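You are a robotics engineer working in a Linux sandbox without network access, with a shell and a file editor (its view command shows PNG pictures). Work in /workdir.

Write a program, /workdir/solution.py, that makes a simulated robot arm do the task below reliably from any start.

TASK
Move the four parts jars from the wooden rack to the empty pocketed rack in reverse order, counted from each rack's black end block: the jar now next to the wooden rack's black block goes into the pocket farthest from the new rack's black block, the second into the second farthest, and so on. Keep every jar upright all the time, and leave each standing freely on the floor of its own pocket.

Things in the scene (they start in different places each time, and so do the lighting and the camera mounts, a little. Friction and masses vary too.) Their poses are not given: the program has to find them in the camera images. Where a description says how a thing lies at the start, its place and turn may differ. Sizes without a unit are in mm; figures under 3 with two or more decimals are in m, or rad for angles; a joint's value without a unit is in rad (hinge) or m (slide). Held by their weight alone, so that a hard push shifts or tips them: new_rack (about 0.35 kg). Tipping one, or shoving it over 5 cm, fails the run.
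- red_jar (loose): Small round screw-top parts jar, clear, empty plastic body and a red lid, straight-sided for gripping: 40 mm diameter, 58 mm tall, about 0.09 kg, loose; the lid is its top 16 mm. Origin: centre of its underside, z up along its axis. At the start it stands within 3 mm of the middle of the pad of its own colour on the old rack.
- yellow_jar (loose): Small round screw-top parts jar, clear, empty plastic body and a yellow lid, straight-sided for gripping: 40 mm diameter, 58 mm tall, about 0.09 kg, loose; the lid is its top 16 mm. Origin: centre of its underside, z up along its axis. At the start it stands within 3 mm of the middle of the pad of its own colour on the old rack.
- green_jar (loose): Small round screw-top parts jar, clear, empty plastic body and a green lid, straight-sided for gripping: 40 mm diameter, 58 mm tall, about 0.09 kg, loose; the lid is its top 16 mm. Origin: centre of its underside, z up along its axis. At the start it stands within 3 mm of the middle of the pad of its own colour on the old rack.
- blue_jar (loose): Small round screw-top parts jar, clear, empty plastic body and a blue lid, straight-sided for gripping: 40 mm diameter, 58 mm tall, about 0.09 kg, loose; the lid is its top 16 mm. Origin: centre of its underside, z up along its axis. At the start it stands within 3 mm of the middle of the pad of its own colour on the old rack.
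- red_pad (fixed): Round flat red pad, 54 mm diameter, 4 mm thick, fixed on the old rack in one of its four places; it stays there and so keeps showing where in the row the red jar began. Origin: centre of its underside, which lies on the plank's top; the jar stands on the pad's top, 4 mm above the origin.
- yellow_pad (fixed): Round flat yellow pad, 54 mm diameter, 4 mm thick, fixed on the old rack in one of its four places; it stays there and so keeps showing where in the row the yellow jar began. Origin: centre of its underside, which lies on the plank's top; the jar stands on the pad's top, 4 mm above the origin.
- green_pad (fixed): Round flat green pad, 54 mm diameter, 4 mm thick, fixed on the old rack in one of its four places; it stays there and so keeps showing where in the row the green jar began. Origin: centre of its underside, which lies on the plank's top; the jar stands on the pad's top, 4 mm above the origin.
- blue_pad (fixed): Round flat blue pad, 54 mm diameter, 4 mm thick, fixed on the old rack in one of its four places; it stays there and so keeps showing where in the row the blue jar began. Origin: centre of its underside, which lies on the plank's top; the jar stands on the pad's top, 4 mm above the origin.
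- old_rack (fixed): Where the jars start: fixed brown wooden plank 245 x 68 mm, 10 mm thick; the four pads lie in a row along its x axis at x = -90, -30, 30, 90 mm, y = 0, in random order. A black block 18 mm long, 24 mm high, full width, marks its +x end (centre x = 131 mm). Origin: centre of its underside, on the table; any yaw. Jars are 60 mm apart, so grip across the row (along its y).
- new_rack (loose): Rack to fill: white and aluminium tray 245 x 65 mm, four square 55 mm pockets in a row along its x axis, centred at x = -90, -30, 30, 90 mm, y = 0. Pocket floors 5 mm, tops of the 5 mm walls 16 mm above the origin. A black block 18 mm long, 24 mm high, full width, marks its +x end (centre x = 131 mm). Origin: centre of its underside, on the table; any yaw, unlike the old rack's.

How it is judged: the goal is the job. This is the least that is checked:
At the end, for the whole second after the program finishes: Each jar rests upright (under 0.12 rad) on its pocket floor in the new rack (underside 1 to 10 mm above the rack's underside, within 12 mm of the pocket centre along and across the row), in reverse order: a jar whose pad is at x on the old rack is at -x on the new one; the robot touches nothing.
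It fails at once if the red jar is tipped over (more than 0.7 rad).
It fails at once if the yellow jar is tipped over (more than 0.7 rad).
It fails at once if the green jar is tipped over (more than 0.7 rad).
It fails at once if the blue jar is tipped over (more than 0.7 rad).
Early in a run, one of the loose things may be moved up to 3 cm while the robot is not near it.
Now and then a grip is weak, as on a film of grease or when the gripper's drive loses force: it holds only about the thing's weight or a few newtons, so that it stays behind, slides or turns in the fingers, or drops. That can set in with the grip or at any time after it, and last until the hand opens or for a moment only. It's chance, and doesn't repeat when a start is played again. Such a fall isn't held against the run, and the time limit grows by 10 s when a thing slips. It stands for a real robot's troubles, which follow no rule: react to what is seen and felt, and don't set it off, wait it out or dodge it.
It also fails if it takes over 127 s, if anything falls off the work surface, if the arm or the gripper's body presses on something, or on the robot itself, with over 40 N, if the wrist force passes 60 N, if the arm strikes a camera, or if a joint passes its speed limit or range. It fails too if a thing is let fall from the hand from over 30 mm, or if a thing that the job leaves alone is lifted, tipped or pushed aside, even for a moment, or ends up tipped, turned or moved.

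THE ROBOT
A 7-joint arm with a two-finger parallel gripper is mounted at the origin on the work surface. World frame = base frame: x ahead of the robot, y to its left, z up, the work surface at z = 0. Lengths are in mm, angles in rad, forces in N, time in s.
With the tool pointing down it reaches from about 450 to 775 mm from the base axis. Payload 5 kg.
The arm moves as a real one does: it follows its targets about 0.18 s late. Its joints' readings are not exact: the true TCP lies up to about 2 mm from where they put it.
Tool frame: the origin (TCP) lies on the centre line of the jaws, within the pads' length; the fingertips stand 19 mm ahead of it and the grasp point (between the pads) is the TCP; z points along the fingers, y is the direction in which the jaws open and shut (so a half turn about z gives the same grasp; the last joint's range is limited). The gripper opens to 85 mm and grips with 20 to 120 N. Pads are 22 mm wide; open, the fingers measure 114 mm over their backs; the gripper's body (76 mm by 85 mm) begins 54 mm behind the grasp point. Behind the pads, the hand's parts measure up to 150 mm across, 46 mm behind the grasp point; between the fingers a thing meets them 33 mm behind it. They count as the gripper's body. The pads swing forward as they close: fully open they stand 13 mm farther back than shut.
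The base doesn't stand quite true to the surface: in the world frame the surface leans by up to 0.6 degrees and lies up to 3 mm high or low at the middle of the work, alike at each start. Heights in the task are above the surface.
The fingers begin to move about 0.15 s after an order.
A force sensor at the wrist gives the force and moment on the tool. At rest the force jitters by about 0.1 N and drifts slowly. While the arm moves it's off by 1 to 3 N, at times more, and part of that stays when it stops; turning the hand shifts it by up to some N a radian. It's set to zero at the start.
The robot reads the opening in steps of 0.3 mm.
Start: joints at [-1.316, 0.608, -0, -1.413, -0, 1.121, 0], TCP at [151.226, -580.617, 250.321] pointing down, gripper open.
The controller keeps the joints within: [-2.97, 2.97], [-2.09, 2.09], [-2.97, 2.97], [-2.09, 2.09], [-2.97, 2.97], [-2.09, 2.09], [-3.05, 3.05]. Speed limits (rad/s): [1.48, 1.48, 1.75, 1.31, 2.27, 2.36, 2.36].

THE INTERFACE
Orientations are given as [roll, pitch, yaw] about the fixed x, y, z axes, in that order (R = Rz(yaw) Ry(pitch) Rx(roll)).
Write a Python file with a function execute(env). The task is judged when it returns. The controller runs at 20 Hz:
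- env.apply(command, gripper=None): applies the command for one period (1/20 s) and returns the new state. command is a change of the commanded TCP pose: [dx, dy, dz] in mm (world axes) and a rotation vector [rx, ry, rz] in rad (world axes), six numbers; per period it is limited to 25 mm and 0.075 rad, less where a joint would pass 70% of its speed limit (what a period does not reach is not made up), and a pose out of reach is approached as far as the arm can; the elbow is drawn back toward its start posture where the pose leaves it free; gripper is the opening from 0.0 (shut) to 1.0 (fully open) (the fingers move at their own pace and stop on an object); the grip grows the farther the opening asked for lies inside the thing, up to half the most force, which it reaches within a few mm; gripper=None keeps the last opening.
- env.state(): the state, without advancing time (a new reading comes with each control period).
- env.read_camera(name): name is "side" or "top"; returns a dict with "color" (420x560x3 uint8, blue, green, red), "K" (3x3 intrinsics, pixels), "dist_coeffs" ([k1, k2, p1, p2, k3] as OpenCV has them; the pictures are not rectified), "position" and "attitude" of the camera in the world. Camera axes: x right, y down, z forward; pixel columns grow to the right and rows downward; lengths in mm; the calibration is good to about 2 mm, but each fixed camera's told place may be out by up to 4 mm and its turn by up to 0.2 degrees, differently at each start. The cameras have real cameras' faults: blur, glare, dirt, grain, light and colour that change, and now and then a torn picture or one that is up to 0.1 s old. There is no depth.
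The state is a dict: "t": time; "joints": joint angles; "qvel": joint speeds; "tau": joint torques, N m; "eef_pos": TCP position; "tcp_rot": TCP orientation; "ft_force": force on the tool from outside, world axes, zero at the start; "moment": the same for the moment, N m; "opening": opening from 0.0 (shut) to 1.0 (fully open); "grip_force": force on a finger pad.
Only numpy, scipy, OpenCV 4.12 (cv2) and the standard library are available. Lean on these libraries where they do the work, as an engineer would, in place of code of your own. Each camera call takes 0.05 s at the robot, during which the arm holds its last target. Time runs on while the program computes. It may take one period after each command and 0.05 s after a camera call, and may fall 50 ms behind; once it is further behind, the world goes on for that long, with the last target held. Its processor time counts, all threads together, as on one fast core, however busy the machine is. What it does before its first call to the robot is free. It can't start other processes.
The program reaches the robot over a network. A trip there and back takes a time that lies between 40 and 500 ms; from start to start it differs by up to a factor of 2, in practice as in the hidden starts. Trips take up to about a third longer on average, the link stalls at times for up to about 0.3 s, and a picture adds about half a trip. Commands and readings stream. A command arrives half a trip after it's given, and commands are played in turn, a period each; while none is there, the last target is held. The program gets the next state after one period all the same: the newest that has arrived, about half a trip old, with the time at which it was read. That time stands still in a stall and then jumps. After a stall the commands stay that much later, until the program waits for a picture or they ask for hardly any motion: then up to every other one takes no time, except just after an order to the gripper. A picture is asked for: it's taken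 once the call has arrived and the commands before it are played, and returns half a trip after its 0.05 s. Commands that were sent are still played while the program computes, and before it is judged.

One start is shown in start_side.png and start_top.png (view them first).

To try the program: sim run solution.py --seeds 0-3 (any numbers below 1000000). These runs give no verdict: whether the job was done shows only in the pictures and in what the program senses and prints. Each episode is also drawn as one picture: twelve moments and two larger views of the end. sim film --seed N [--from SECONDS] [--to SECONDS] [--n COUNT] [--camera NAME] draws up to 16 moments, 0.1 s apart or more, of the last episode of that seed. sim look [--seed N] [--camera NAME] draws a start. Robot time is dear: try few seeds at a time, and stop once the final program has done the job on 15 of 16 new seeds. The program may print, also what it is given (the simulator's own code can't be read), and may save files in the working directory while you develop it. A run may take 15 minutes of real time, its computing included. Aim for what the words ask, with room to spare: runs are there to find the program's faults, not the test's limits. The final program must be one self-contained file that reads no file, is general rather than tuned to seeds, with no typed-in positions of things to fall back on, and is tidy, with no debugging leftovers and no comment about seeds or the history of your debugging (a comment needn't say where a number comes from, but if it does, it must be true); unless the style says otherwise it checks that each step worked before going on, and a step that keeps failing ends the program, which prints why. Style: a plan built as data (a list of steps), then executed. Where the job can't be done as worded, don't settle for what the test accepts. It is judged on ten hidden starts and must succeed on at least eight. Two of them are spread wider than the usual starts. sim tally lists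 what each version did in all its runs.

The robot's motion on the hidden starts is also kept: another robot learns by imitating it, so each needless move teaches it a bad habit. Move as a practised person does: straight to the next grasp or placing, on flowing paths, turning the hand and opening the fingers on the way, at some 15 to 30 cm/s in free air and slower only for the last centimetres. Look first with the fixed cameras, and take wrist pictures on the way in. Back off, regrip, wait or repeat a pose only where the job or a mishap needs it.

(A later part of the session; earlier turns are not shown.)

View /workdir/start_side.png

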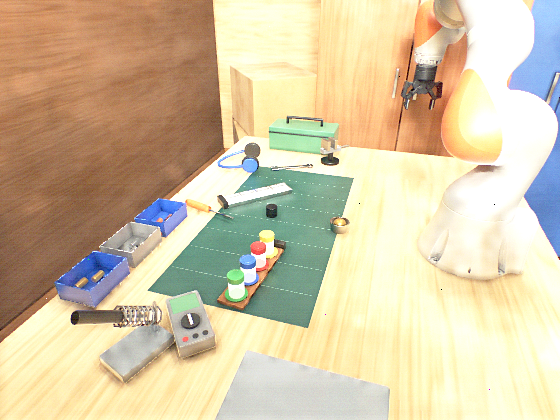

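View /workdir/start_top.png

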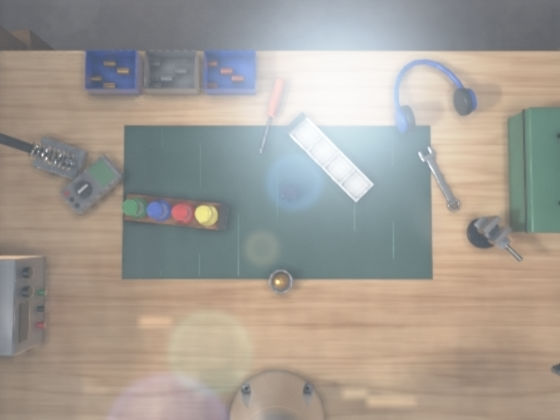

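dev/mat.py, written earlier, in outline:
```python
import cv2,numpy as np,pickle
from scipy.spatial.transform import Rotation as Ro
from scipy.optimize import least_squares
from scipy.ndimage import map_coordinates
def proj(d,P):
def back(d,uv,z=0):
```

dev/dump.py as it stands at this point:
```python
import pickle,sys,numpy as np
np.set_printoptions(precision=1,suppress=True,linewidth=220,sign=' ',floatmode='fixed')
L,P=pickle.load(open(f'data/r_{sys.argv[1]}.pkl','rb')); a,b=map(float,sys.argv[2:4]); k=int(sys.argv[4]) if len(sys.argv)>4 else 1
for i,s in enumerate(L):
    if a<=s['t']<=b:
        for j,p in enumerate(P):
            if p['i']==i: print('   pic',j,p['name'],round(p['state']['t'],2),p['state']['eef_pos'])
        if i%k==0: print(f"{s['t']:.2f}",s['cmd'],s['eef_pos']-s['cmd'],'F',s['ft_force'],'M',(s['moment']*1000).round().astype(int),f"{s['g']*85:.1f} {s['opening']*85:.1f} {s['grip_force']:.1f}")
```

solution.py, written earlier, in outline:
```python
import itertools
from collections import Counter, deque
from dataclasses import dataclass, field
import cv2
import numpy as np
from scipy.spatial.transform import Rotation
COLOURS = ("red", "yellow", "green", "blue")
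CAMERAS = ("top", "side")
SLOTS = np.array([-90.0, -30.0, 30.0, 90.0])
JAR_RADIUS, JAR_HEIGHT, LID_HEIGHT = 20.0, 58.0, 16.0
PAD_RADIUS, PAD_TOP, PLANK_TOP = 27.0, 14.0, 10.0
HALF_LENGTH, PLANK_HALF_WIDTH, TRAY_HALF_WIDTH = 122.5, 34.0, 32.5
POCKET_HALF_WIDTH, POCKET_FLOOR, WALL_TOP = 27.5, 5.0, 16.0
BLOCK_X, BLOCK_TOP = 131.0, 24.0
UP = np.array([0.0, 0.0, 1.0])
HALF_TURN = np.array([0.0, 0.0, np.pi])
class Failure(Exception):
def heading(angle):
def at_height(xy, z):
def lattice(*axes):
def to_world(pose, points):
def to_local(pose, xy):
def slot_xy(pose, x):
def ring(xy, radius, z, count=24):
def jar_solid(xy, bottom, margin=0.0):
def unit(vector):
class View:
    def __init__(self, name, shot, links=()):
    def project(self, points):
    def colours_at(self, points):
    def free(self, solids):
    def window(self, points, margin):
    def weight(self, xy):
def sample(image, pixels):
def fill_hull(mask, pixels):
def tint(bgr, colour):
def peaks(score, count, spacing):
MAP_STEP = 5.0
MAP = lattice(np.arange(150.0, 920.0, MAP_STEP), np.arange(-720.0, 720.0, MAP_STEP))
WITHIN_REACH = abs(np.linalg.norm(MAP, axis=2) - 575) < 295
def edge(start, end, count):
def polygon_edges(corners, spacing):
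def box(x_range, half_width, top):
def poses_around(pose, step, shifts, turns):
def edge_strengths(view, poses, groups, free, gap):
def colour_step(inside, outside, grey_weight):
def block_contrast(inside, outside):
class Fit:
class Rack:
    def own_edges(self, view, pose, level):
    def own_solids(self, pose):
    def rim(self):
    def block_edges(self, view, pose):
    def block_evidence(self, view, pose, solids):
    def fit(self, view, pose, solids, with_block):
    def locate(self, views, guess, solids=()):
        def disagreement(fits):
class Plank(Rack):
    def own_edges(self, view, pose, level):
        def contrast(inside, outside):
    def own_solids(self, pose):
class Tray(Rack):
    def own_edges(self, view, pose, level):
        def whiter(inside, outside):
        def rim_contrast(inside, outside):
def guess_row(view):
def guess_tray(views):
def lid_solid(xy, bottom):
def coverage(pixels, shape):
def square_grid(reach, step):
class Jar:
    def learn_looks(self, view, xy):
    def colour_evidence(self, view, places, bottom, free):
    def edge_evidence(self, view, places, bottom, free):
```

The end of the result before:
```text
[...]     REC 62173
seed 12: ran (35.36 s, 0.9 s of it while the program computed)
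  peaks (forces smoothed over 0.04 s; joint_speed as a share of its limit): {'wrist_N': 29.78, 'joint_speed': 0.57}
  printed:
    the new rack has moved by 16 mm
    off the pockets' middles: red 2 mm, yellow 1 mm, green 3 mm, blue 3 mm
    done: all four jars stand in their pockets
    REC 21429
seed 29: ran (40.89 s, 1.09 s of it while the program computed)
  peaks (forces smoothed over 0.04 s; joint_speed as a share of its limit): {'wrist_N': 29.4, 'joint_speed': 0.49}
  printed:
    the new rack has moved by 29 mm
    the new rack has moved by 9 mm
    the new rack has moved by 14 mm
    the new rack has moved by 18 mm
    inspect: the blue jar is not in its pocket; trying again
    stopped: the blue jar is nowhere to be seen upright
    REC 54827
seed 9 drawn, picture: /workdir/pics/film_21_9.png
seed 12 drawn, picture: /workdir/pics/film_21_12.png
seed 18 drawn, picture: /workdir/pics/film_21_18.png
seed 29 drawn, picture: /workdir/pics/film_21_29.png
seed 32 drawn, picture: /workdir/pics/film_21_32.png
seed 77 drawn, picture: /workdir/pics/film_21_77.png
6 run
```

```bash
cd /workdir; cat data/r_62173.txt | cut -c1-150; echo ======; cat data/r_54827.txt | cut -c1-150; echo =====; grep -v ^jar data/r_43007.txt
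```

View /workdir/pics/film_21_9.png

View /workdir/pics/film_21_29.png

```text
jar red [0.01 0.38] [0.26 0.68] [-2.81  3.37] | [0.11 0.38] [0.15 0.63] [-2.81  3.39]
jar green [0.01 0.52] [0.2  0.72] [0.12 2.38] | [0.07 0.52] [0.15 0.69] [0.11 2.37]
jar blue [0.01 0.48] [0.11 0.73] [-0.42  0.73] | [0.01 0.48] [0.11 0.73] [-0.42  0.73]
jar yellow [-0.03  0.51] [0.03 1.  ] [-0.08 -4.14] | [-0.02  0.56] [0.07 1.  ] [ 0.11 -5.14]
tray same 1.000 2.000
reach (red jar) 0.000
jar red [0.36] [0.72] [-2.52  3.3 ] | [0.39] [0.64] [-3.26  6.5 ]
grip (red jar) 3.650
jar green [0.04 0.41] [0.06 0.56] [0.88 0.6 ] | [0.04 0.41] [0.06 0.56] [0.88 0.6 ]
jar blue [0.01 0.47] [0.1  0.69] [-0.3   0.73] | [0.01 0.47] [0.1  0.69] [-0.3   0.73]
jar yellow [-0.06  0.54] [0.06 1.  ] [ 0.31 -2.51] | [-0.02  0.54] [0.06 1.  ] [ 0.31 -2.51]
tray 0.392 0.945 2.000 [17.    8.   -0.01]
carry (red jar) 4.117
forces 12.621 12.833
tray 0.946 0.948 0.901 [ 0.7  -0.7  -0.01]
set down (red jar) 7.117
touch True 3.054 [613.82 272.91  48.05  -0.52   0.  ] False
release (red jar) 8.858
jar green [0.03 0.54] [0.17 0.71] [0.21 1.34] | [0.05 0.54] [0.17 0.71] [0.21 1.34]
jar blue [0.01 0.51] [0.1  0.68] [-0.21  0.71] | [0.01 0.51] [0.1  0.68] [-0.21  0.71]
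jar yellow [-0.08  0.51] [0.09 1.  ] [ 0.21 -1.46] | [-0.03  0.51] [0.09 1.  ] [ 0.21 -1.46]
tray 0.846 0.849 1.120 [ 0.    0.7  -0.01]
reach (green jar) 9.308
jar green [0.49] [0.7] [ 0.13 -1.23] | [0.49] [0.7] [ 0.13 -1.23]
grip (green jar) 12.750
jar red [0.25 0.5 ] [1. 1.] [4.7 3.9] | [0.34 0.7 ] [1. 1.] [4.69 3.91]
placing error [4.69 3.91] in pocket [-2.09 -5.73]
jar blue [-0.    0.43] [0.   0.55] [ 2.43 -2.11] | [-0.    0.44] [0.   0.57] [ 2.88 -3.65]
jar yellow [-0.1   0.57] [0.11 1.  ] [ 0.78 -1.19] | [-0.02  0.55] [0.06 1.  ] [ 0.75 -0.86]
tray 0.931 0.933 1.596 [ 0.    0.7  -0.01]
carry (green jar) 13.200
forces 12.630 12.822
tray 0.924 0.928 0.680 [ 0.    0.   -0.02]
set down (green jar) 15.900
touch True -0.171 [662.37 240.01  47.88  -0.53   0.  ] False
release (green jar) 17.042
jar red [0.   0.66] [0.   0.89] [ 1.47 -1.09] | [0.   0.67] [0.   0.88] [ 1.47 -1.1 ]
jar blue [0.02 0.46] [0.1  0.67] [0.18 0.58] | [0.02 0.46] [0.1  0.67] [0.18 0.58]
jar yellow [-0.09  0.45] [0.12 1.  ] [-0.63 -0.4 ] | [-0.    0.47] [0.06 1.  ] [-0.67 -0.01]
tray 0.855 0.866 0.639 [-2.7   2.   -0.01]
reach (blue jar) 17.483
jar blue [0.42] [0.67] [-0.13  1.03] | [0.42] [0.67] [-0.13  1.03]
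grip (blue jar) 20.625
jar red [0.3  0.71] [1. 1.] [-0.14  0.9 ] | [0.3  0.71] [1. 1.] [-0.14  0.9 ]
jar green [0.19 0.72] [1.   0.94] [ 4.41 -0.65] | [0.37 0.76] [1.   0.98] [ 4.42 -0.65]
placing error [7.77 2.14] in pocket [-4.15 -1.66]
jar yellow [-0.    0.51] [-0.    0.89] [ 2.35 -4.79] | [-0.    0.56] [-0.    0.87] [ 2.37 -5.51]
tray 0.921 0.924 1.285 [ 0.    0.7  -0.01]
carry (blue jar) 21.075
forces 12.642 12.869
tray 0.902 0.908 0.541 [-0.7   0.   -0.02]
set down (blue jar) 23.525
touch True -0.201 [712.43 210.18  47.68  -0.53   0.  ] False
release (blue jar) 24.717
jar red [0.  0.7] [0. 1.] [-0.19 -0.27] | [0.  0.7] [0. 1.] [-0.19 -0.27]
jar green [0.   0.62] [0.   0.77] [ 0.78 -1.79] | [0.   0.62] [0.   0.77] [ 0.78 -1.79]
jar yellow [-0.14  0.55] [0.17 1.  ] [-0.61 -3.49] | [-0.05  0.57] [0.1 1. ] [-0.75 -2.49]
tray 0.839 0.840 0.382 [-0.6  1.3  0. ]
reach (yellow jar) 25.175
jar yellow [0.59] [1.] [ 1.03 -3.22] | [0.68] [1.] [ 1.03 -3.38]
grip (yellow jar) 28.167
jar red [0.33 0.71] [1. 1.] [0.06 0.39] | [0.33 0.71] [1. 1.] [0.06 0.39]
jar green [0.24 0.78] [1.   0.98] [0.46 0.59] | [0.33 0.78] [1.   0.98] [0.46 0.59]
jar blue [0.52 0.64] [1.   0.91] [0.88 2.03] | [0.55 0.63] [1.   0.93] [0.88 2.03]
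placing error [6.07 4.55] in pocket [ 0.26 -2.2 ]
tray 0.898 0.903 0.989 [-1.3   1.3  -0.01]
carry (yellow jar) 28.625
forces 12.783 13.096
tray 0.854 0.865 0.372 [-1.3   0.   -0.02]
set down (yellow jar) 30.975
touch True 10.170 [764.08 179.48  57.85  -0.53  -0.15] False
contact [-0.25 -0.1   0.25  0.1 ]
touch True 6.803 [758.02 182.99  54.49  -0.53  -0.15] False
contact [ 13.27   3.27 -13.27  -3.27]
touch True 3.904 [764.08 179.48  51.59  -0.53  -0.15] False
release (yellow jar) 33.867
jar red [0.  0.7] [0. 1.] [ 0.02 -0.23] | [0.  0.7] [0. 1.] [ 0.02 -0.23]
jar green [0.   0.77] [0.   0.98] [-0.05 -1.32] | [0.  0.8] [0.   0.99] [-0.05 -1.3 ]
jar blue [0.   0.64] [0.   0.79] [-0.99 -0.06] | [0.   0.65] [0.   0.77] [-0.97 -0.1 ]
tray 0.861 0.875 0.341 [ 0.   -1.4  -0.03]
withdraw 34.333
inspect 34.983
jar red [0.   0.71] [0. 1.] [ 0.09 -0.03] | [0.   0.71] [0. 1.] [ 0.09 -0.03]
jar green [0.   0.77] [0.   0.98] [-0.01  0.06] | [0.   0.77] [0.   0.98] [-0.01  0.06]
jar blue [0.   0.63] [0.   0.91] [-0.83  1.8 ] | [0.   0.63] [0.   0.91] [-0.83  1.8 ]
jar yellow [ 0.   -0.34] [0.   0.94] [5.51 2.73] | [-0. -0.] [0. 1.] [15.48  0.08]
tray 0.726 0.820 0.265 [ -8.   -17.7   -0.14]
jar red [0.38 0.72] [1. 1.] [-0.08  0.24] | [0.38 0.72] [1. 1.] [-0.08  0.24]
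jar green [0.33 0.72] [1.   0.98] [0.47 0.64] | [0.41 0.72] [1.   0.98] [0.47 0.64]
jar blue [0.49 0.67] [1.  0.9] [ 1.12 -0.54] | [0.52 0.65] [1.   0.93] [ 1.12 -0.54]
jar yellow [-1.    0.24] [1.   0.93] [2.92 2.8 ] | [-0.25 -0.09] [0.25 0.16] [-43.63  30.79]
tray 0.445 0.839 0.768 [ 5.6  19.4   0.14]
find (yellow jar) 37.908
jar red [0.32 0.72] [1. 1.] [0.02 0.06] | [0.32 0.72] [1. 1.] [0.02 0.06]
jar green [0.23 0.76] [1.   0.98] [-0.14  0.26] | [0.35 0.76] [1.   0.98] [-0.14  0.26]
jar blue [0.52 0.66] [1.   0.91] [ 0.27 -0.06] | [0.52 0.66] [1.   0.91] [ 0.27 -0.06]
jar yellow [-1.    0.23] [1.   0.93] [2.82 2.88] | [-0.24 -0.09] [0.24 0.16] [-43.64  30.71]
tray 0.852 0.852 0.776 [0. 0. 0.]
again yellow Sighting(xy=array([682.49, 241.13]), match=array([-0.4 , -0.32], dtype=float32), in_sight=array([0.4 , 0.32], dtype=float32)) 5.000
again yellow Sighting(xy=array([682.49, 241.1 ]), match=array([-0.4 , -0.32], dtype=float32), in_sight=array([0.4 , 0.32], dtype=float32)) 5.000
======
jar blue [0.16 0.43] [0.22 1.  ] [0.93 0.11] | [0.16 0.43] [0.22 1.  ] [0.93 0.11]
jar red [0.06 0.52] [0.14 0.99] [-0.3  -0.55] | [0.09 0.52] [0.14 0.99] [-0.3  -0.55]
jar yellow [0.02 0.4 ] [0.07 0.95] [-0.9  1.5] | [0.06 0.4 ] [0.07 0.95] [-0.9  1.5]
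jar green [-0.02  0.31] [0.02 0.94] [ 0.52 -0.54] | [-0.    0.42] [0.   0.98] [ 0.54 -0.61]
tray same 1.000 2.000
reach (green jar) 0.000
jar green [0.29] [0.95] [0.16 0.14] | [0.41] [0.95] [0.16 0.14]
grip (green jar) 4.950
jar blue [0.13 0.34] [0.19 1.  ] [0.26 0.23] | [0.13 0.35] [0.19 1.  ] [0.26 0.23]
jar red [0.   0.39] [0.   0.99] [-0.35 -0.2 ] | [0.   0.39] [-0.    0.99] [-0.35 -0.2 ]
jar yellow [0.  0.2] [0.   0.81] [-0.17 -0.97] | [0.   0.21] [0.   0.82] [-0.12 -1.13]
tray 0.584 0.976 2.000 [-8.7 28.   0. ]
carry (green jar) 5.408
forces 12.904 13.192
tray same 0.985 0.997
set down (green jar) 7.258
touch True -0.624 [ 397.88 -145.18   44.38   -0.75    0.  ] False
release (green jar) 9.700
jar blue [0.16 0.42] [0.24 1.  ] [-0.03 -0.1 ] | [0.16 0.42] [0.24 1.  ] [-0.03 -0.1 ]
jar red [0.06 0.44] [0.13 0.99] [0.06 0.35] | [0.09 0.44] [0.13 0.99] [0.06 0.35]
jar yellow [0.01 0.39] [0.08 0.95] [-0.39  0.34] | [0.06 0.39] [0.08 0.95] [-0.39  0.34]
tray same 0.981 1.063
reach (yellow jar) 10.183
jar yellow [0.42] [0.95] [-0.21 -0.61] | [0.42] [0.95] [-0.21 -0.61]
grip (yellow jar) 12.925
jar blue [0.   0.38] [0. 1.] [0.3  0.19] | [0.   0.38] [-0.  1.] [0.3  0.19]
jar red [0.   0.24] [0.   0.87] [ 1.99 -2.4 ] | [0.   0.29] [0.   0.79] [ 2.36 -3.43]
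jar green [ 0.54 -1.  ] [1. 1.] [ 1.97 -1.01] | [ 0.6 -1. ] [1. 1.] [ 1.97 -1.  ]
tray 0.940 0.942 1.636 [ 0.7  -1.4   0.01]
carry (yellow jar) 13.383
forces 12.959 13.189
tray same 0.984 0.743
set down (yellow jar) 15.533
touch True -0.261 [ 441.77 -186.09   44.12   -0.75    0.  ] False
release (yellow jar) 17.725
jar blue [0.16 0.42] [0.24 1.  ] [-0.22 -0.11] | [0.16 0.42] [0.24 1.  ] [-0.22 -0.11]
jar red [0.06 0.43] [0.11 0.99] [-1.06  1.03] | [0.08 0.43] [0.11 0.99] [-1.06  1.03]
jar green [-0.   -0.68] [0.   0.68] [ 4.71 -3.62] | [-0.   -0.03] [0.   0.03] [ 20.47 -35.41]
tray 0.914 0.916 0.566 [0.   0.   0.01]
reach (red jar) 18.192
jar red [0.41] [0.99] [-0.02 -0.6 ] | [0.41] [0.99] [-0.02 -0.6 ]
grip (red jar) 21.283
jar blue [0.   0.28] [0.   0.93] [ 0.83 -0.17] | [0.   0.32] [0.   0.89] [ 1.19 -0.94]
jar yellow [ 0.67 -0.7 ] [1.   0.95] [ 1.94 -1.39] | [ 0.81 -0.71] [1.   0.97] [ 1.95 -1.39]
jar green [ 0.54 -1.  ] [1. 1.] [ 2.   -0.99] | [ 0.61 -1.  ] [1. 1.] [ 2.01 -0.98]
tray 0.970 0.970 1.332 [0. 0. 0.]
carry (red jar) 21.725
forces 13.012 13.217
tray 0.865 0.919 0.532 [ 0.7  -8.7   0.07]
set down (red jar) 24.225
touch True -0.239 [ 487.79 -234.05   43.88   -0.75    0.  ] False
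release (red jar) 26.708
jar blue [0.16 0.09] [0.24 1.  ] [-1.01  0.7 ] | [0.16 0.09] [0.24 1.  ] [-1.01  0.7 ]
jar yellow [-0.   -0.35] [0.   0.62] [ 4.58 -4.22] | [ 0.   -0.02] [0.   0.06] [ 15.63 -30.58]
jar green [ 0.29 -0.29] [0.54 1.  ] [ 1.24 -3.67] | [ 0.37 -0.29] [0.43 1.  ] [ 1.26 -3.69]
tray 0.623 0.752 0.444 [13.   -5.7  -0.08]
reach (blue jar) 27.167
jar blue [0.4] [1.] [-0.17 -0.6 ] | [0.4] [1.] [-0.17 -0.6 ]
grip (blue jar) 30.558
jar red [ 0.62 -0.42] [1.   0.97] [ 2.15 -0.16] | [ 0.66 -0.43] [1.   0.98] [ 2.15 -0.16]
jar yellow [0.67 0.27] [1.   0.95] [ 2.46 -1.73] | [0.84 0.31] [1.   0.97] [ 2.5  -1.73]
placing error [ 2.5  -1.73] in pocket [-16.84   1.44]
jar green [0.55 0.6 ] [1. 1.] [ 2.2  -3.13] | [0.61 0.65] [1. 1.] [ 2.19 -3.2 ]
placing error [ 2.19 -3.2 ] in pocket [-16.05  -0.08]
tray 0.635 0.701 1.040 [-12.7   12.7    0.01]
carry (blue jar) 31.033
forces 13.068 13.270
tray 0.454 0.518 0.389 [-1.3  -1.7   0.08]
set down (blue jar) 33.908
touch True 16.244 [ 541.04 -280.53   60.12   -0.75    0.  ] False
release (blue jar) 34.658
jar red [-0.01 -0.53] [0.01 0.92] [ 0.85 -1.15] | [-0.05 -0.03] [0.05 0.03] [-42.08  40.22]
jar yellow [0.56 0.2 ] [0.76 0.96] [ 1.18 -1.84] | [0.62 0.2 ] [0.71 0.96] [ 1.18 -1.85]
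jar green [0.57 0.65] [1. 1.] [ 1.07 -1.66] | [0.57 0.7 ] [1. 1.] [ 1.06 -1.69]
tray 0.600 0.680 0.553 [ 18.7  -17.4   -0.01]
withdraw 35.117
inspect 35.717
jar blue [ 0.   -0.95] [-0.  1.] [-3.5   1.09] | [0.01 0.04] [0.04 0.3 ] [-39.28  41.46]
jar red [0.1  0.04] [0.18 0.95] [-5.87  5.18] | [0.2  0.22] [0.25 0.84] [-8.97  6.68]
jar yellow [ 0.71 -0.23] [0.94 0.93] [ 0.84 -1.24] | [ 0.8  -0.22] [0.9  0.94] [ 0.84 -1.25]
jar green [0.59 0.03] [1. 1.] [-0.2   1.36] | [0.61 0.03] [1. 1.] [-0.2   1.36]
tray 0.781 0.868 0.603 [-12.7  13.3   0. ]
jar blue [-1. -1.] [1. 1.] [-1.62  0.97] | [0.13 0.02] [0.61 0.41] [-40.94  43.5 ]
jar red [0.59 0.53] [1.   0.91] [-3.28  4.38] | [0.75 0.61] [1.   0.84] [-3.28  4.45]
placing error [-7.28  6.82] in pocket [-5.08 -3.45]
jar yellow [0.73 0.55] [1.   0.93] [ 1.99 -2.01] | [0.85 0.58] [1.   0.96] [ 1.98 -2.02]
jar green [0.56 0.68] [1. 1.] [ 0.39 -0.01] | [0.57 0.68] [1. 1.] [ 0.39 -0.01]
tray 0.894 0.894 0.778 [ 0.7 -0.7  0. ]
find (blue jar) 38.542
jar blue [-1. -1.] [1. 1.] [-1.58  0.97] | [ 0.13 -0.05] [0.7  0.49] [-40.68  43.61]
jar red [0.76 0.55] [1.   0.82] [-0.58  1.07] | [0.74 0.58] [1.   0.79] [-0.58  1.08]
jar yellow [0.75 0.58] [1.   0.95] [ 0.33 -0.4 ] | [0.85 0.59] [1.   0.95] [ 0.33 -0.4 ]
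jar green [0.56 0.69] [1. 1.] [ 0.07 -0.01] | [0.55 0.69] [1. 1.] [ 0.07 -0.01]
tray 0.893 0.893 0.776 [0. 0. 0.]
again blue Sighting(xy=array([ 501.97, -234.99]), match=array([ 0.2 , -0.33], dtype=float32), in_sight=array([0.53, 0.59], dtype=float32)) 16.000
again blue Sighting(xy=array([ 501.94, -235.02]), match=array([ 0.16, -0.3 ], dtype=float32), in_sight=array([0.51, 0.57], dtype=float32)) 16.000
=====
tray same 1.000 2.000
reach (blue jar) 0.000
grip (blue jar) 4.392
tray 0.357 0.981 2.000 [12.3 23.   0. ]
carry (blue jar) 4.842
forces 12.870 13.108
tray same 0.984 1.000
set down (blue jar) 7.392
touch True 2.660 [760.44 331.63  47.66   0.58  -0.15] False
release (blue jar) 9.167
tray same 0.983 0.894
reach (green jar) 9.508
grip (green jar) 12.483
placing error [4.07 5.28] in pocket [-6.29 -2.2 ]
tray same 0.983 1.674
carry (green jar) 12.933
forces 12.942 13.127
tray same 0.987 0.815
set down (green jar) 15.133
touch True -0.653 [707.3  295.05  47.01   0.58  -0.05] False
release (green jar) 16.350
tray same 0.985 0.711
reach (yellow jar) 16.700
grip (yellow jar) 19.475
placing error [-1.43  1.89] in pocket [ 4.66 -0.79]
tray 0.973 0.974 1.357 [-0.7   0.    0.01]
carry (yellow jar) 19.900
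forces 12.892 13.098
tray same 0.989 0.635
set down (yellow jar) 22.000
touch True -0.295 [658.87 263.02  46.71   0.58   0.  ] False
release (yellow jar) 23.242
tray same 0.984 0.528
reach (red jar) 23.583
grip (red jar) 26.208
placing error [3.49 4.32] in pocket [-2.73  0.19]
tray 0.967 0.968 1.068 [-0.7  0.   0. ]
carry (red jar) 26.675
forces 12.880 13.153
tray same 0.988 0.456
set down (red jar) 28.625
touch True -0.337 [607.94 229.81  46.37   0.58   0.  ] False
release (red jar) 29.800
tray 0.973 0.973 0.372 [-0.6  0.   0. ]
withdraw 30.250
inspect 30.900
tray same 0.985 0.281
```

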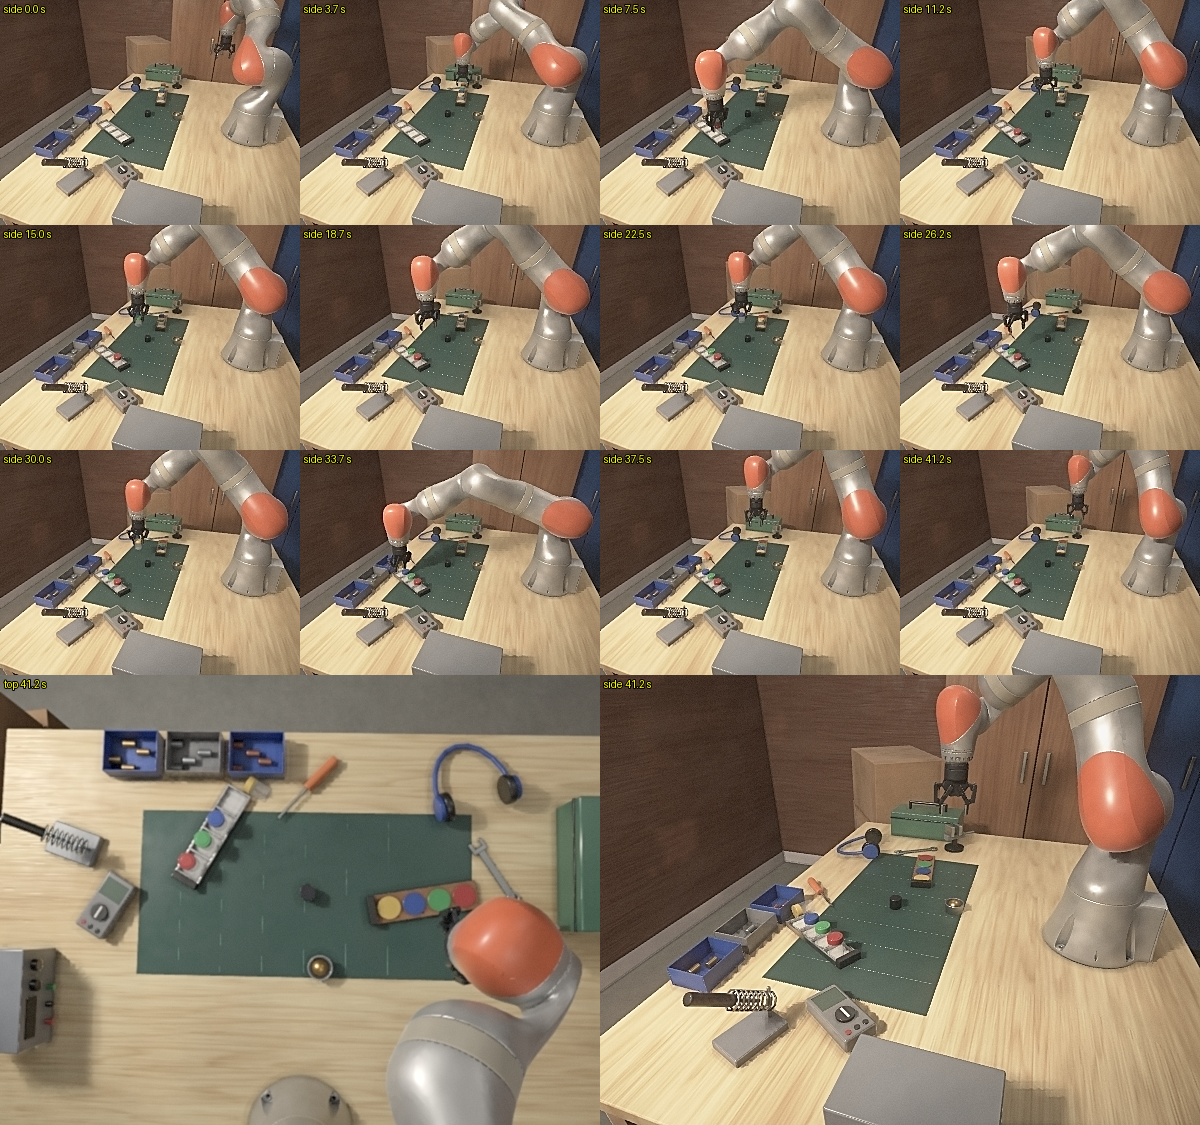

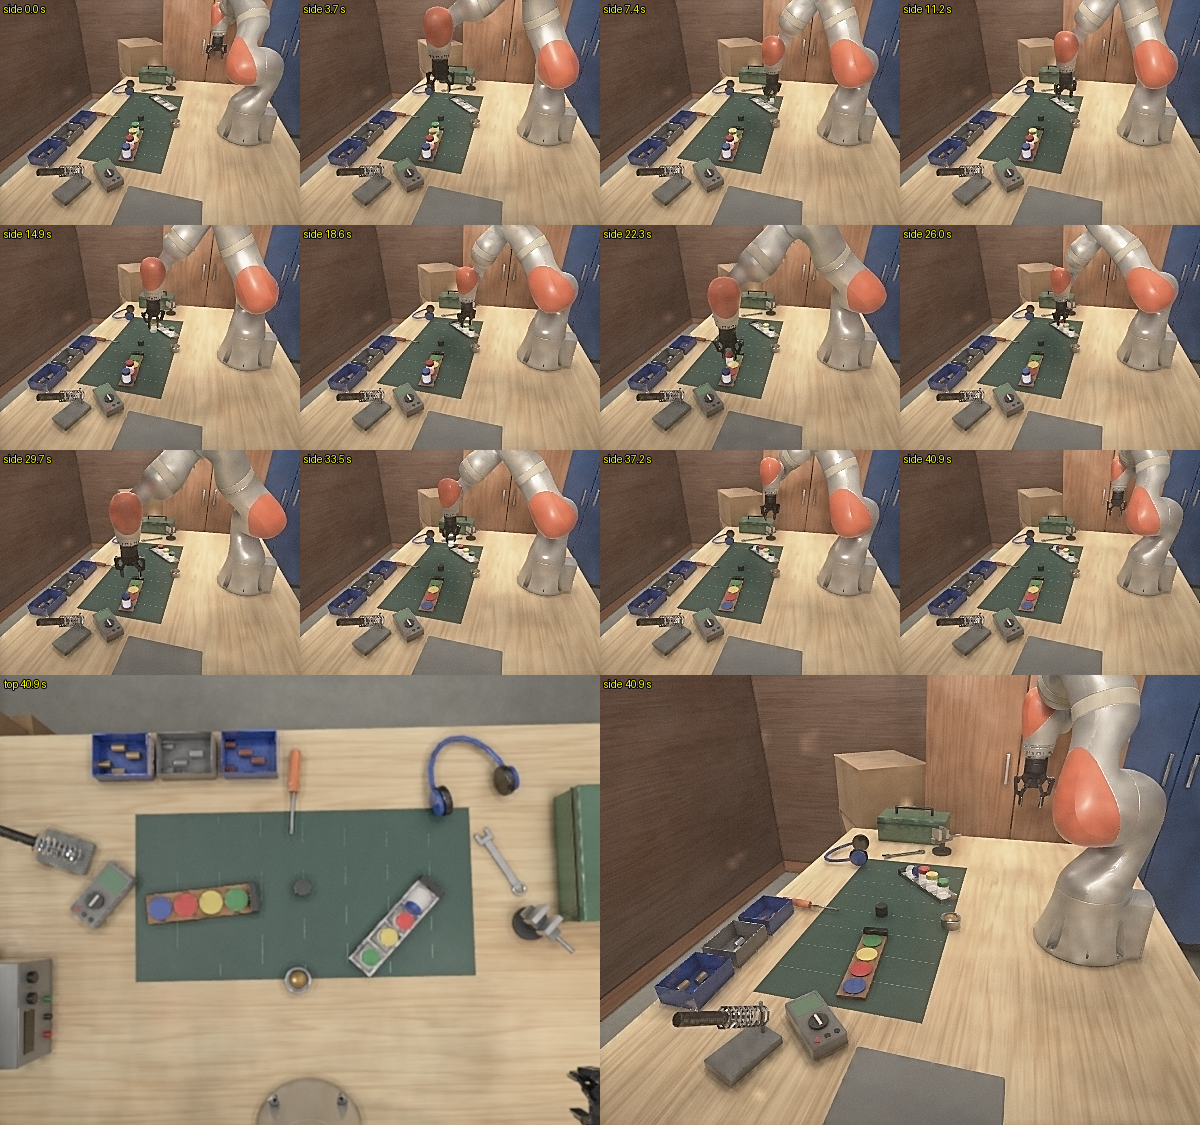

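```bash
cd /workdir; cat > dev/t5.py <<'E'
import sys,pickle,time; sys.path.insert(0,'.'); sys.path.insert(0,'dev')
from solution import *
import mat
np.set_printoptions(precision=1,suppress=True,linewidth=200)
M=np.array([[350,400,0],[750,400,0],[750,-400,0],[350,-400,0.]])
for k in sys.argv[1:]:
    L,P=pickle.load(open(f'data/r_{k}.pkl','rb')); mk=lambda p:View(p['name'],p,robot_links(p['state']))
    V=[mk(p) for p in P[:2]]; sc=Scene(V); print(k,'plank',sc.plank,'bias',*sc.plank_bias.values(),'tray',sc.tray,*sc.tray_bias.values())
    for d in P[:2]: print('   mat err',d['name'],(mat.back(d,mat.corners(d['color'],mat.proj(d,M),5))-M)[:,:2].ravel())
    print('   jars',[to_local(sc.plank,j.xy)-[j.pad,0] for j in sc.jars]); print('   yaw',[round(p[2],3) for p in Tray().locate(V,sc.tray,sc.jar_solids()).values()])
E
python3 dev/t5.py 62173 43007 21429 89364; python3 dev/dump.py 62173 28.5 28.8;python3 dev/dump.py 62173 31.4 34 
python3 - <<'E'
import sys,pickle; sys.path.insert(0,'/workdir')
from solution import *
L,P=pickle.load(open('/workdir/data/r_62173.pkl','rb')); mk=lambda p:View(p['name'],p); sc=Scene([mk(p) for p in P[:2]]); T=[]
for j,pose in ((0,sc.plank),(1,sc.plank),(18,sc.plank),(19,sc.plank),(0,sc.tray),(21,sc.tray+[17,8,0]),(22,sc.tray+[17,8,0]),(25,sc.tray+[17,8,0])):
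    v=mk(P[j]); u=v.project(at_height(pose[:2],30)).astype(int)-64; T.append(cv2.resize(P[j]['color'][u[1]:u[1]+128,u[0]:u[0]+128],None,fx=3.75,fy=3.75,interpolation=cv2.INTER_CUBIC))
cv2.imwrite('/workdir/pics/m0.png',np.vstack([np.hstack(T[:4]),np.hstack(T[4:])]))
E
```

View /workdir/pics/m0.png

```text
62173 plank [ 537.8 -286.2    1.7] bias [ 0.7 -1.3] [-4.5 24.9] tray [674.7 219.7   2.6] [ 1.3 -1.2] [-4.2  5.8]
   mat err top [5.5 2.5 1.7 1.2 0.7 3.5 3.5 4.9]
   mat err side [-0.5  7.4 -3.2  7.6 -4.9 23.4  0.6 22.9]
   jars [array([-0.,  0.]), array([ 1.1, -0.4]), array([0.3, 0.2]), array([-1.5,  0.7])]
   yaw [np.float64(2.623), np.float64(2.633)]
43007 plank [646.5 -92.3  -1. ] bias [ 0.3 -0.5] [-0.7 -3.4] tray [672.8 259.4   3.7] [0.2 0.6] [ 0.2 -1.4]
   mat err top [2.5 5.8 2.7 5.  1.  4.  1.6 4.6]
   mat err side [0.3 1.  2.4 1.5 4.  4.4 2.5 3. ]
   jars [array([-0.2,  0.5]), array([ 1.5, -0.6]), array([-0.2, -0.5]), array([3.2, 1.5])]
   yaw [np.float64(3.715), np.float64(3.715)]
21429 plank [ 450.5 -295.2   -2. ] bias [-1.7 -0.1] [ 2.8 -9.3] tray [626.6 206.9   3.9] [-1.1  1.1] [ 2.9 -4.4]
   mat err top [ 0.1  3.8 -1.6  4.1 -2.1  5.3 -0.1  5.1]
   mat err side [ 1.8 -2.3  4.7 -2.8  5.4  0.6  3.7 -7.9]
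   jars [array([ 0.3, -0.5]), array([1.4, 1.3]), array([-0.1, -1.6]), array([ 0.1, -0.2])]
   yaw [np.float64(3.867), np.float64(3.862)]
89364 plank [548.2 -88.7   0.5] bias [-0.7 -0.3] [ 3.3 -4.5] tray [520.2 271.9   4.1] [-1.7 -1.4] [1.8 2.6]
   mat err top [-1.2 -1.8 -0.3 -1.8 -0.4 -3.6 -0.3 -3.2]
   mat err side [  2.5 -20.9   5.7   7.    4.7  -5.6   2.5  -2.3]
   jars [array([-0.5,  1.4]), array([ 0.4, -0.3]), array([ 0.2, -1.5]), array([0.1, 0.1])]
   yaw [np.float64(4.149), np.float64(4.149)]
   pic 21 top 28.36 [ 522.2 -204.6   57.4]
   pic 22 side 28.5 [ 522.2 -204.6   54.8]
28.62 [ 522.3 -204.6   54.0] [-0.0 -0.0  0.3] F [-3.5  1.6 11.2] M [180 619 -73] 39.2 39.4 12.8
28.68 [ 522.3 -204.6   55.1] [ 0.0 -0.0 -0.8] F [-3.9  1.7 12.7] M [170 725 -91] 39.2 39.4 13.0
28.73 [ 522.3 -204.6   58.3] [-0.0 -0.0 -4.0] F [-4.4  1.8 13.8] M [177 804 -94] 39.2 39.4 13.1
28.77 [ 522.3 -204.6   63.7] [-0.0 -0.0 -9.3] F [-1.9  0.6  4.9] M [158 319 -34] 39.2 39.4 12.8
31.42 [ 764.1  179.5   59.8] [-0.1 -0.2 21.5] F [-1.7 -0.1  0.1] M [  99  154   19] 39.2 39.4 13.0
31.47 [ 764.1  179.5   57.4] [-0.0 -0.1 19.1] F [-0.5 -0.0  0.3] M [  97  159    8] 39.2 39.4 13.0
31.52 [ 764.1  179.5   55.3] [-0.0 -0.1 16.4] F [-0.6 -0.1 -1.0] M [  86  159    8] 39.2 39.4 13.0
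31.57 [ 764.1  179.5   53.1] [-0.1 -0.0 14.2] F [ 0.4  0.1 -2.1] M [  92  167    1] 39.2 39.4 13.0
31.62 [ 764.1  179.5   51.0] [-0.1 -0.0 12.6] F [ 0.1  1.4 -2.1] M [ 87 166  -2] 39.2 39.4 13.0
31.67 [ 764.1  179.5   48.8] [-0.1 -0.0 11.5] F [ 0.3  1.4 -1.4] M [  90  159    7] 39.2 39.4 13.0
31.72 [ 764.1  179.5   48.0] [-0.0 -0.0  9.5] F [ 1.8 -2.5 13.5] M [-646 -616  -10] 39.2 39.4 14.4
31.77 [ 764.1  179.5   57.9] [ 0.7 -0.1 -2.0] F [ 3.5 -4.3 20.8] M [-1145 -1013   -14] 39.2 39.4 14.8
31.82 [ 764.1  179.5   57.9] [ 1.2 -0.2 -3.7] F [ 5.8 -3.7 20.5] M [ -917 -1504    -1] 39.2 39.4 15.1
31.87 [ 764.1  179.5   57.9] [ 1.2 -0.2 -4.2] F [ 5.6 -2.0 16.7] M [ -375 -1336    16] 39.2 39.4 15.1
31.92 [ 764.1  179.5   57.9] [ 0.7 -0.1 -3.5] F [ 0.9 -0.1  2.3] M [   5 -116    4] 39.2 39.4 13.9
31.97 [ 764.1  179.5   59.0] [ 0.2 -0.0 -3.8] F [ 0.1  0.2 -1.2] M [ 83 180  -2] 39.2 39.4 13.6
32.02 [ 764.1  179.5   61.7] [ 0.0 -0.0 -5.8] F [ 0.2  0.1 -1.3] M [  80  154    3] 39.2 39.4 13.6
32.07 [ 764.1  179.5   62.9] [-0.0  0.0 -6.1] F [ 0.2  0.2 -1.3] M [  83  156    1] 39.2 39.4 13.6
32.12 [ 764.1  179.5   62.9] [-0.1 -0.0 -5.1] F [-0.1  0.2 -1.7] M [ 83 165  -3] 39.2 39.4 13.6
32.17 [ 763.3  179.9   62.9] [ 0.7 -0.5 -3.8] F [-0.6  0.4 -1.5] M [  71  156    5] 39.2 39.4 13.6
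32.22 [ 761.0  181.2   62.9] [ 3.0 -1.8 -2.5] F [-0.4  0.2 -0.8] M [  83  148    9] 39.2 39.4 13.6
32.27 [ 758.8  182.5   62.9] [ 5.2 -3.0 -1.6] F [-0.0  0.1 -1.0] M [ 69 134  -2] 39.2 39.4 13.6
32.32 [ 758.0  183.0   62.9] [ 5.5 -3.2 -1.0] F [ 0.0 -0.1 -0.7] M [  66  130    0] 39.2 39.4 13.6
32.37 [ 758.0  183.0   61.8] [ 4.5 -2.7  0.4] F [-0.0 -0.2 -1.1] M [ 69 140  -3] 39.2 39.4 13.6
32.42 [ 758.0  183.0   59.0] [ 3.3 -1.9  3.4] F [-0.4 -0.1 -0.8] M [  84  171    3] 39.2 39.4 13.6
32.47 [ 758.0  183.0   56.8] [ 2.1 -1.2  5.7] F [-0.5  0.3 -0.4] M [  88  176    9] 39.2 39.4 13.6
32.52 [ 758.0  183.0   54.6] [ 1.4 -0.7  7.5] F [-0.5  0.7 -0.3] M [  97  158    1] 39.2 39.4 13.6
32.57 [ 758.0  183.0   52.4] [ 0.9 -0.4  8.5] F [-1.0  0.4 -0.3] M [  92  165    3] 39.2 39.4 13.6
32.62 [ 758.0  183.0   50.2] [ 0.5 -0.2  9.2] F [-1.1  0.8 -0.7] M [  93  163   13] 39.2 39.4 13.6
32.66 [ 758.0  183.0   48.4] [ 0.3 -0.2  9.5] F [-0.4 -0.2 -1.2] M [  87  161   13] 39.2 39.4 13.6
32.72 [ 758.0  183.0   47.9] [ 0.2 -0.1  7.7] F [ 0.0  0.8 -0.6] M [  94  156    1] 39.2 39.4 13.6
32.77 [ 758.0  183.0   47.6] [ 0.5 -0.2  6.6] F [ 1.2 -5.6 21.6] M [-1176  -359   -86] 39.2 39.4 15.5
32.82 [ 758.0  183.0   54.5] [ 1.0 -0.4 -1.4] F [ 3.3 -6.4 25.0] M [-1506  -841   -95] 39.2 39.4 16.0
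32.86 [ 758.0  183.0   54.5] [ 1.3 -0.4 -2.3] F [ 4.7 -7.7 27.7] M [-1931 -1110  -120] 39.2 39.4 16.5
32.92 [ 758.0  183.0   54.5] [ 1.3 -0.5 -2.7] F [ 4.3 -6.5 20.8] M [-1418 -1016   -86] 39.2 39.4 16.1
32.97 [ 758.0  183.0   54.5] [ 1.0 -0.3 -2.2] F [ 2.3 -1.1  5.6] M [-179 -422    1] 39.2 39.4 14.8
33.02 [ 758.0  183.0   55.6] [ 0.3 -0.1 -2.9] F [ 0.0  0.2 -1.0] M [  91  142    4] 39.2 39.4 14.3
33.07 [ 758.0  183.0   58.4] [ 0.0 -0.0 -5.2] F [ 0.0 -0.2 -1.1] M [  96  177    1] 39.2 39.4 14.3
33.12 [ 758.0  183.0   59.5] [-0.0 -0.0 -5.8] F [-0.4 -0.6 -1.2] M [  95  157    7] 39.2 39.4 14.3
33.17 [ 758.0  183.0   59.5] [-0.1 -0.0 -4.9] F [ 0.2 -0.7 -1.4] M [  92  167    3] 39.2 39.4 14.3
33.22 [ 758.8  182.5   59.5] [-0.8  0.4 -3.6] F [ 0.5 -0.3 -1.6] M [  74  157    8] 39.2 39.4 14.3
33.27 [ 761.0  181.2   59.5] [-3.1  1.8 -2.4] F [-0.3  0.2 -1.6] M [  68  152    5] 39.2 39.4 14.3
33.32 [ 763.3  179.9   59.5] [-5.2  3.0 -1.5] F [-0.7  0.4 -0.7] M [  81  170    3] 39.2 39.4 14.3
33.37 [ 764.1  179.5   59.5] [-5.5  3.2 -0.9] F [-0.7  0.3 -1.4] M [  88  178    5] 39.2 39.4 14.3
33.42 [ 764.1  179.5   58.5] [-4.5  2.7  0.5] F [-0.9  0.2 -1.2] M [  93  166   16] 39.2 39.4 14.3
33.47 [ 764.1  179.5   56.3] [-3.3  1.9  2.8] F [-0.4 -0.2 -1.3] M [  79  143    6] 39.2 39.4 14.3
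33.52 [ 764.1  179.5   54.2] [-2.2  1.3  5.0] F [ 0.1 -0.6 -0.6] M [ 72 139  -1] 39.2 39.4 14.3
33.57 [ 764.1  179.5   52.0] [-1.3  0.8  6.7] F [ 0.3  0.2 -0.7] M [  74  140    1] 39.2 39.4 14.3
33.61 [ 764.1  179.5   49.9] [-0.9  0.5  8.1] F [-0.2  0.6 -0.5] M [  77  146    8] 39.2 39.4 14.3
33.67 [ 764.1  179.5   48.3] [-0.5  0.3  8.1] F [ 0.2  0.3 -0.6] M [ 84 153  -4] 39.2 39.4 14.3
33.72 [ 764.1  179.5   47.9] [-0.3  0.2  6.8] F [-0.2  0.2 -0.1] M [  89  147    4] 39.2 39.4 14.3
33.77 [ 764.1  179.5   47.6] [-0.2  0.2  5.4] F [-0.1 -0.0 -0.4] M [  89  153   12] 39.2 39.4 14.3
33.82 [ 764.1  179.5   47.2] [-0.2  0.1  4.1] F [ 1.1 -1.5  9.7] M [-352 -288   -4] 39.2 39.4 15.3
33.87 [ 764.1  179.5   51.6] [ 0.3 -0.1 -1.0] F [ 0.3 -4.2 15.2] M [-789  -80  -30] 39.2 39.4 15.6
33.92 [ 764.1  179.5   51.6] [ 0.6 -0.2 -1.6] F [ 1.9 -6.1 18.0] M [-1143  -445   -46] 58.0 39.4 15.9
```

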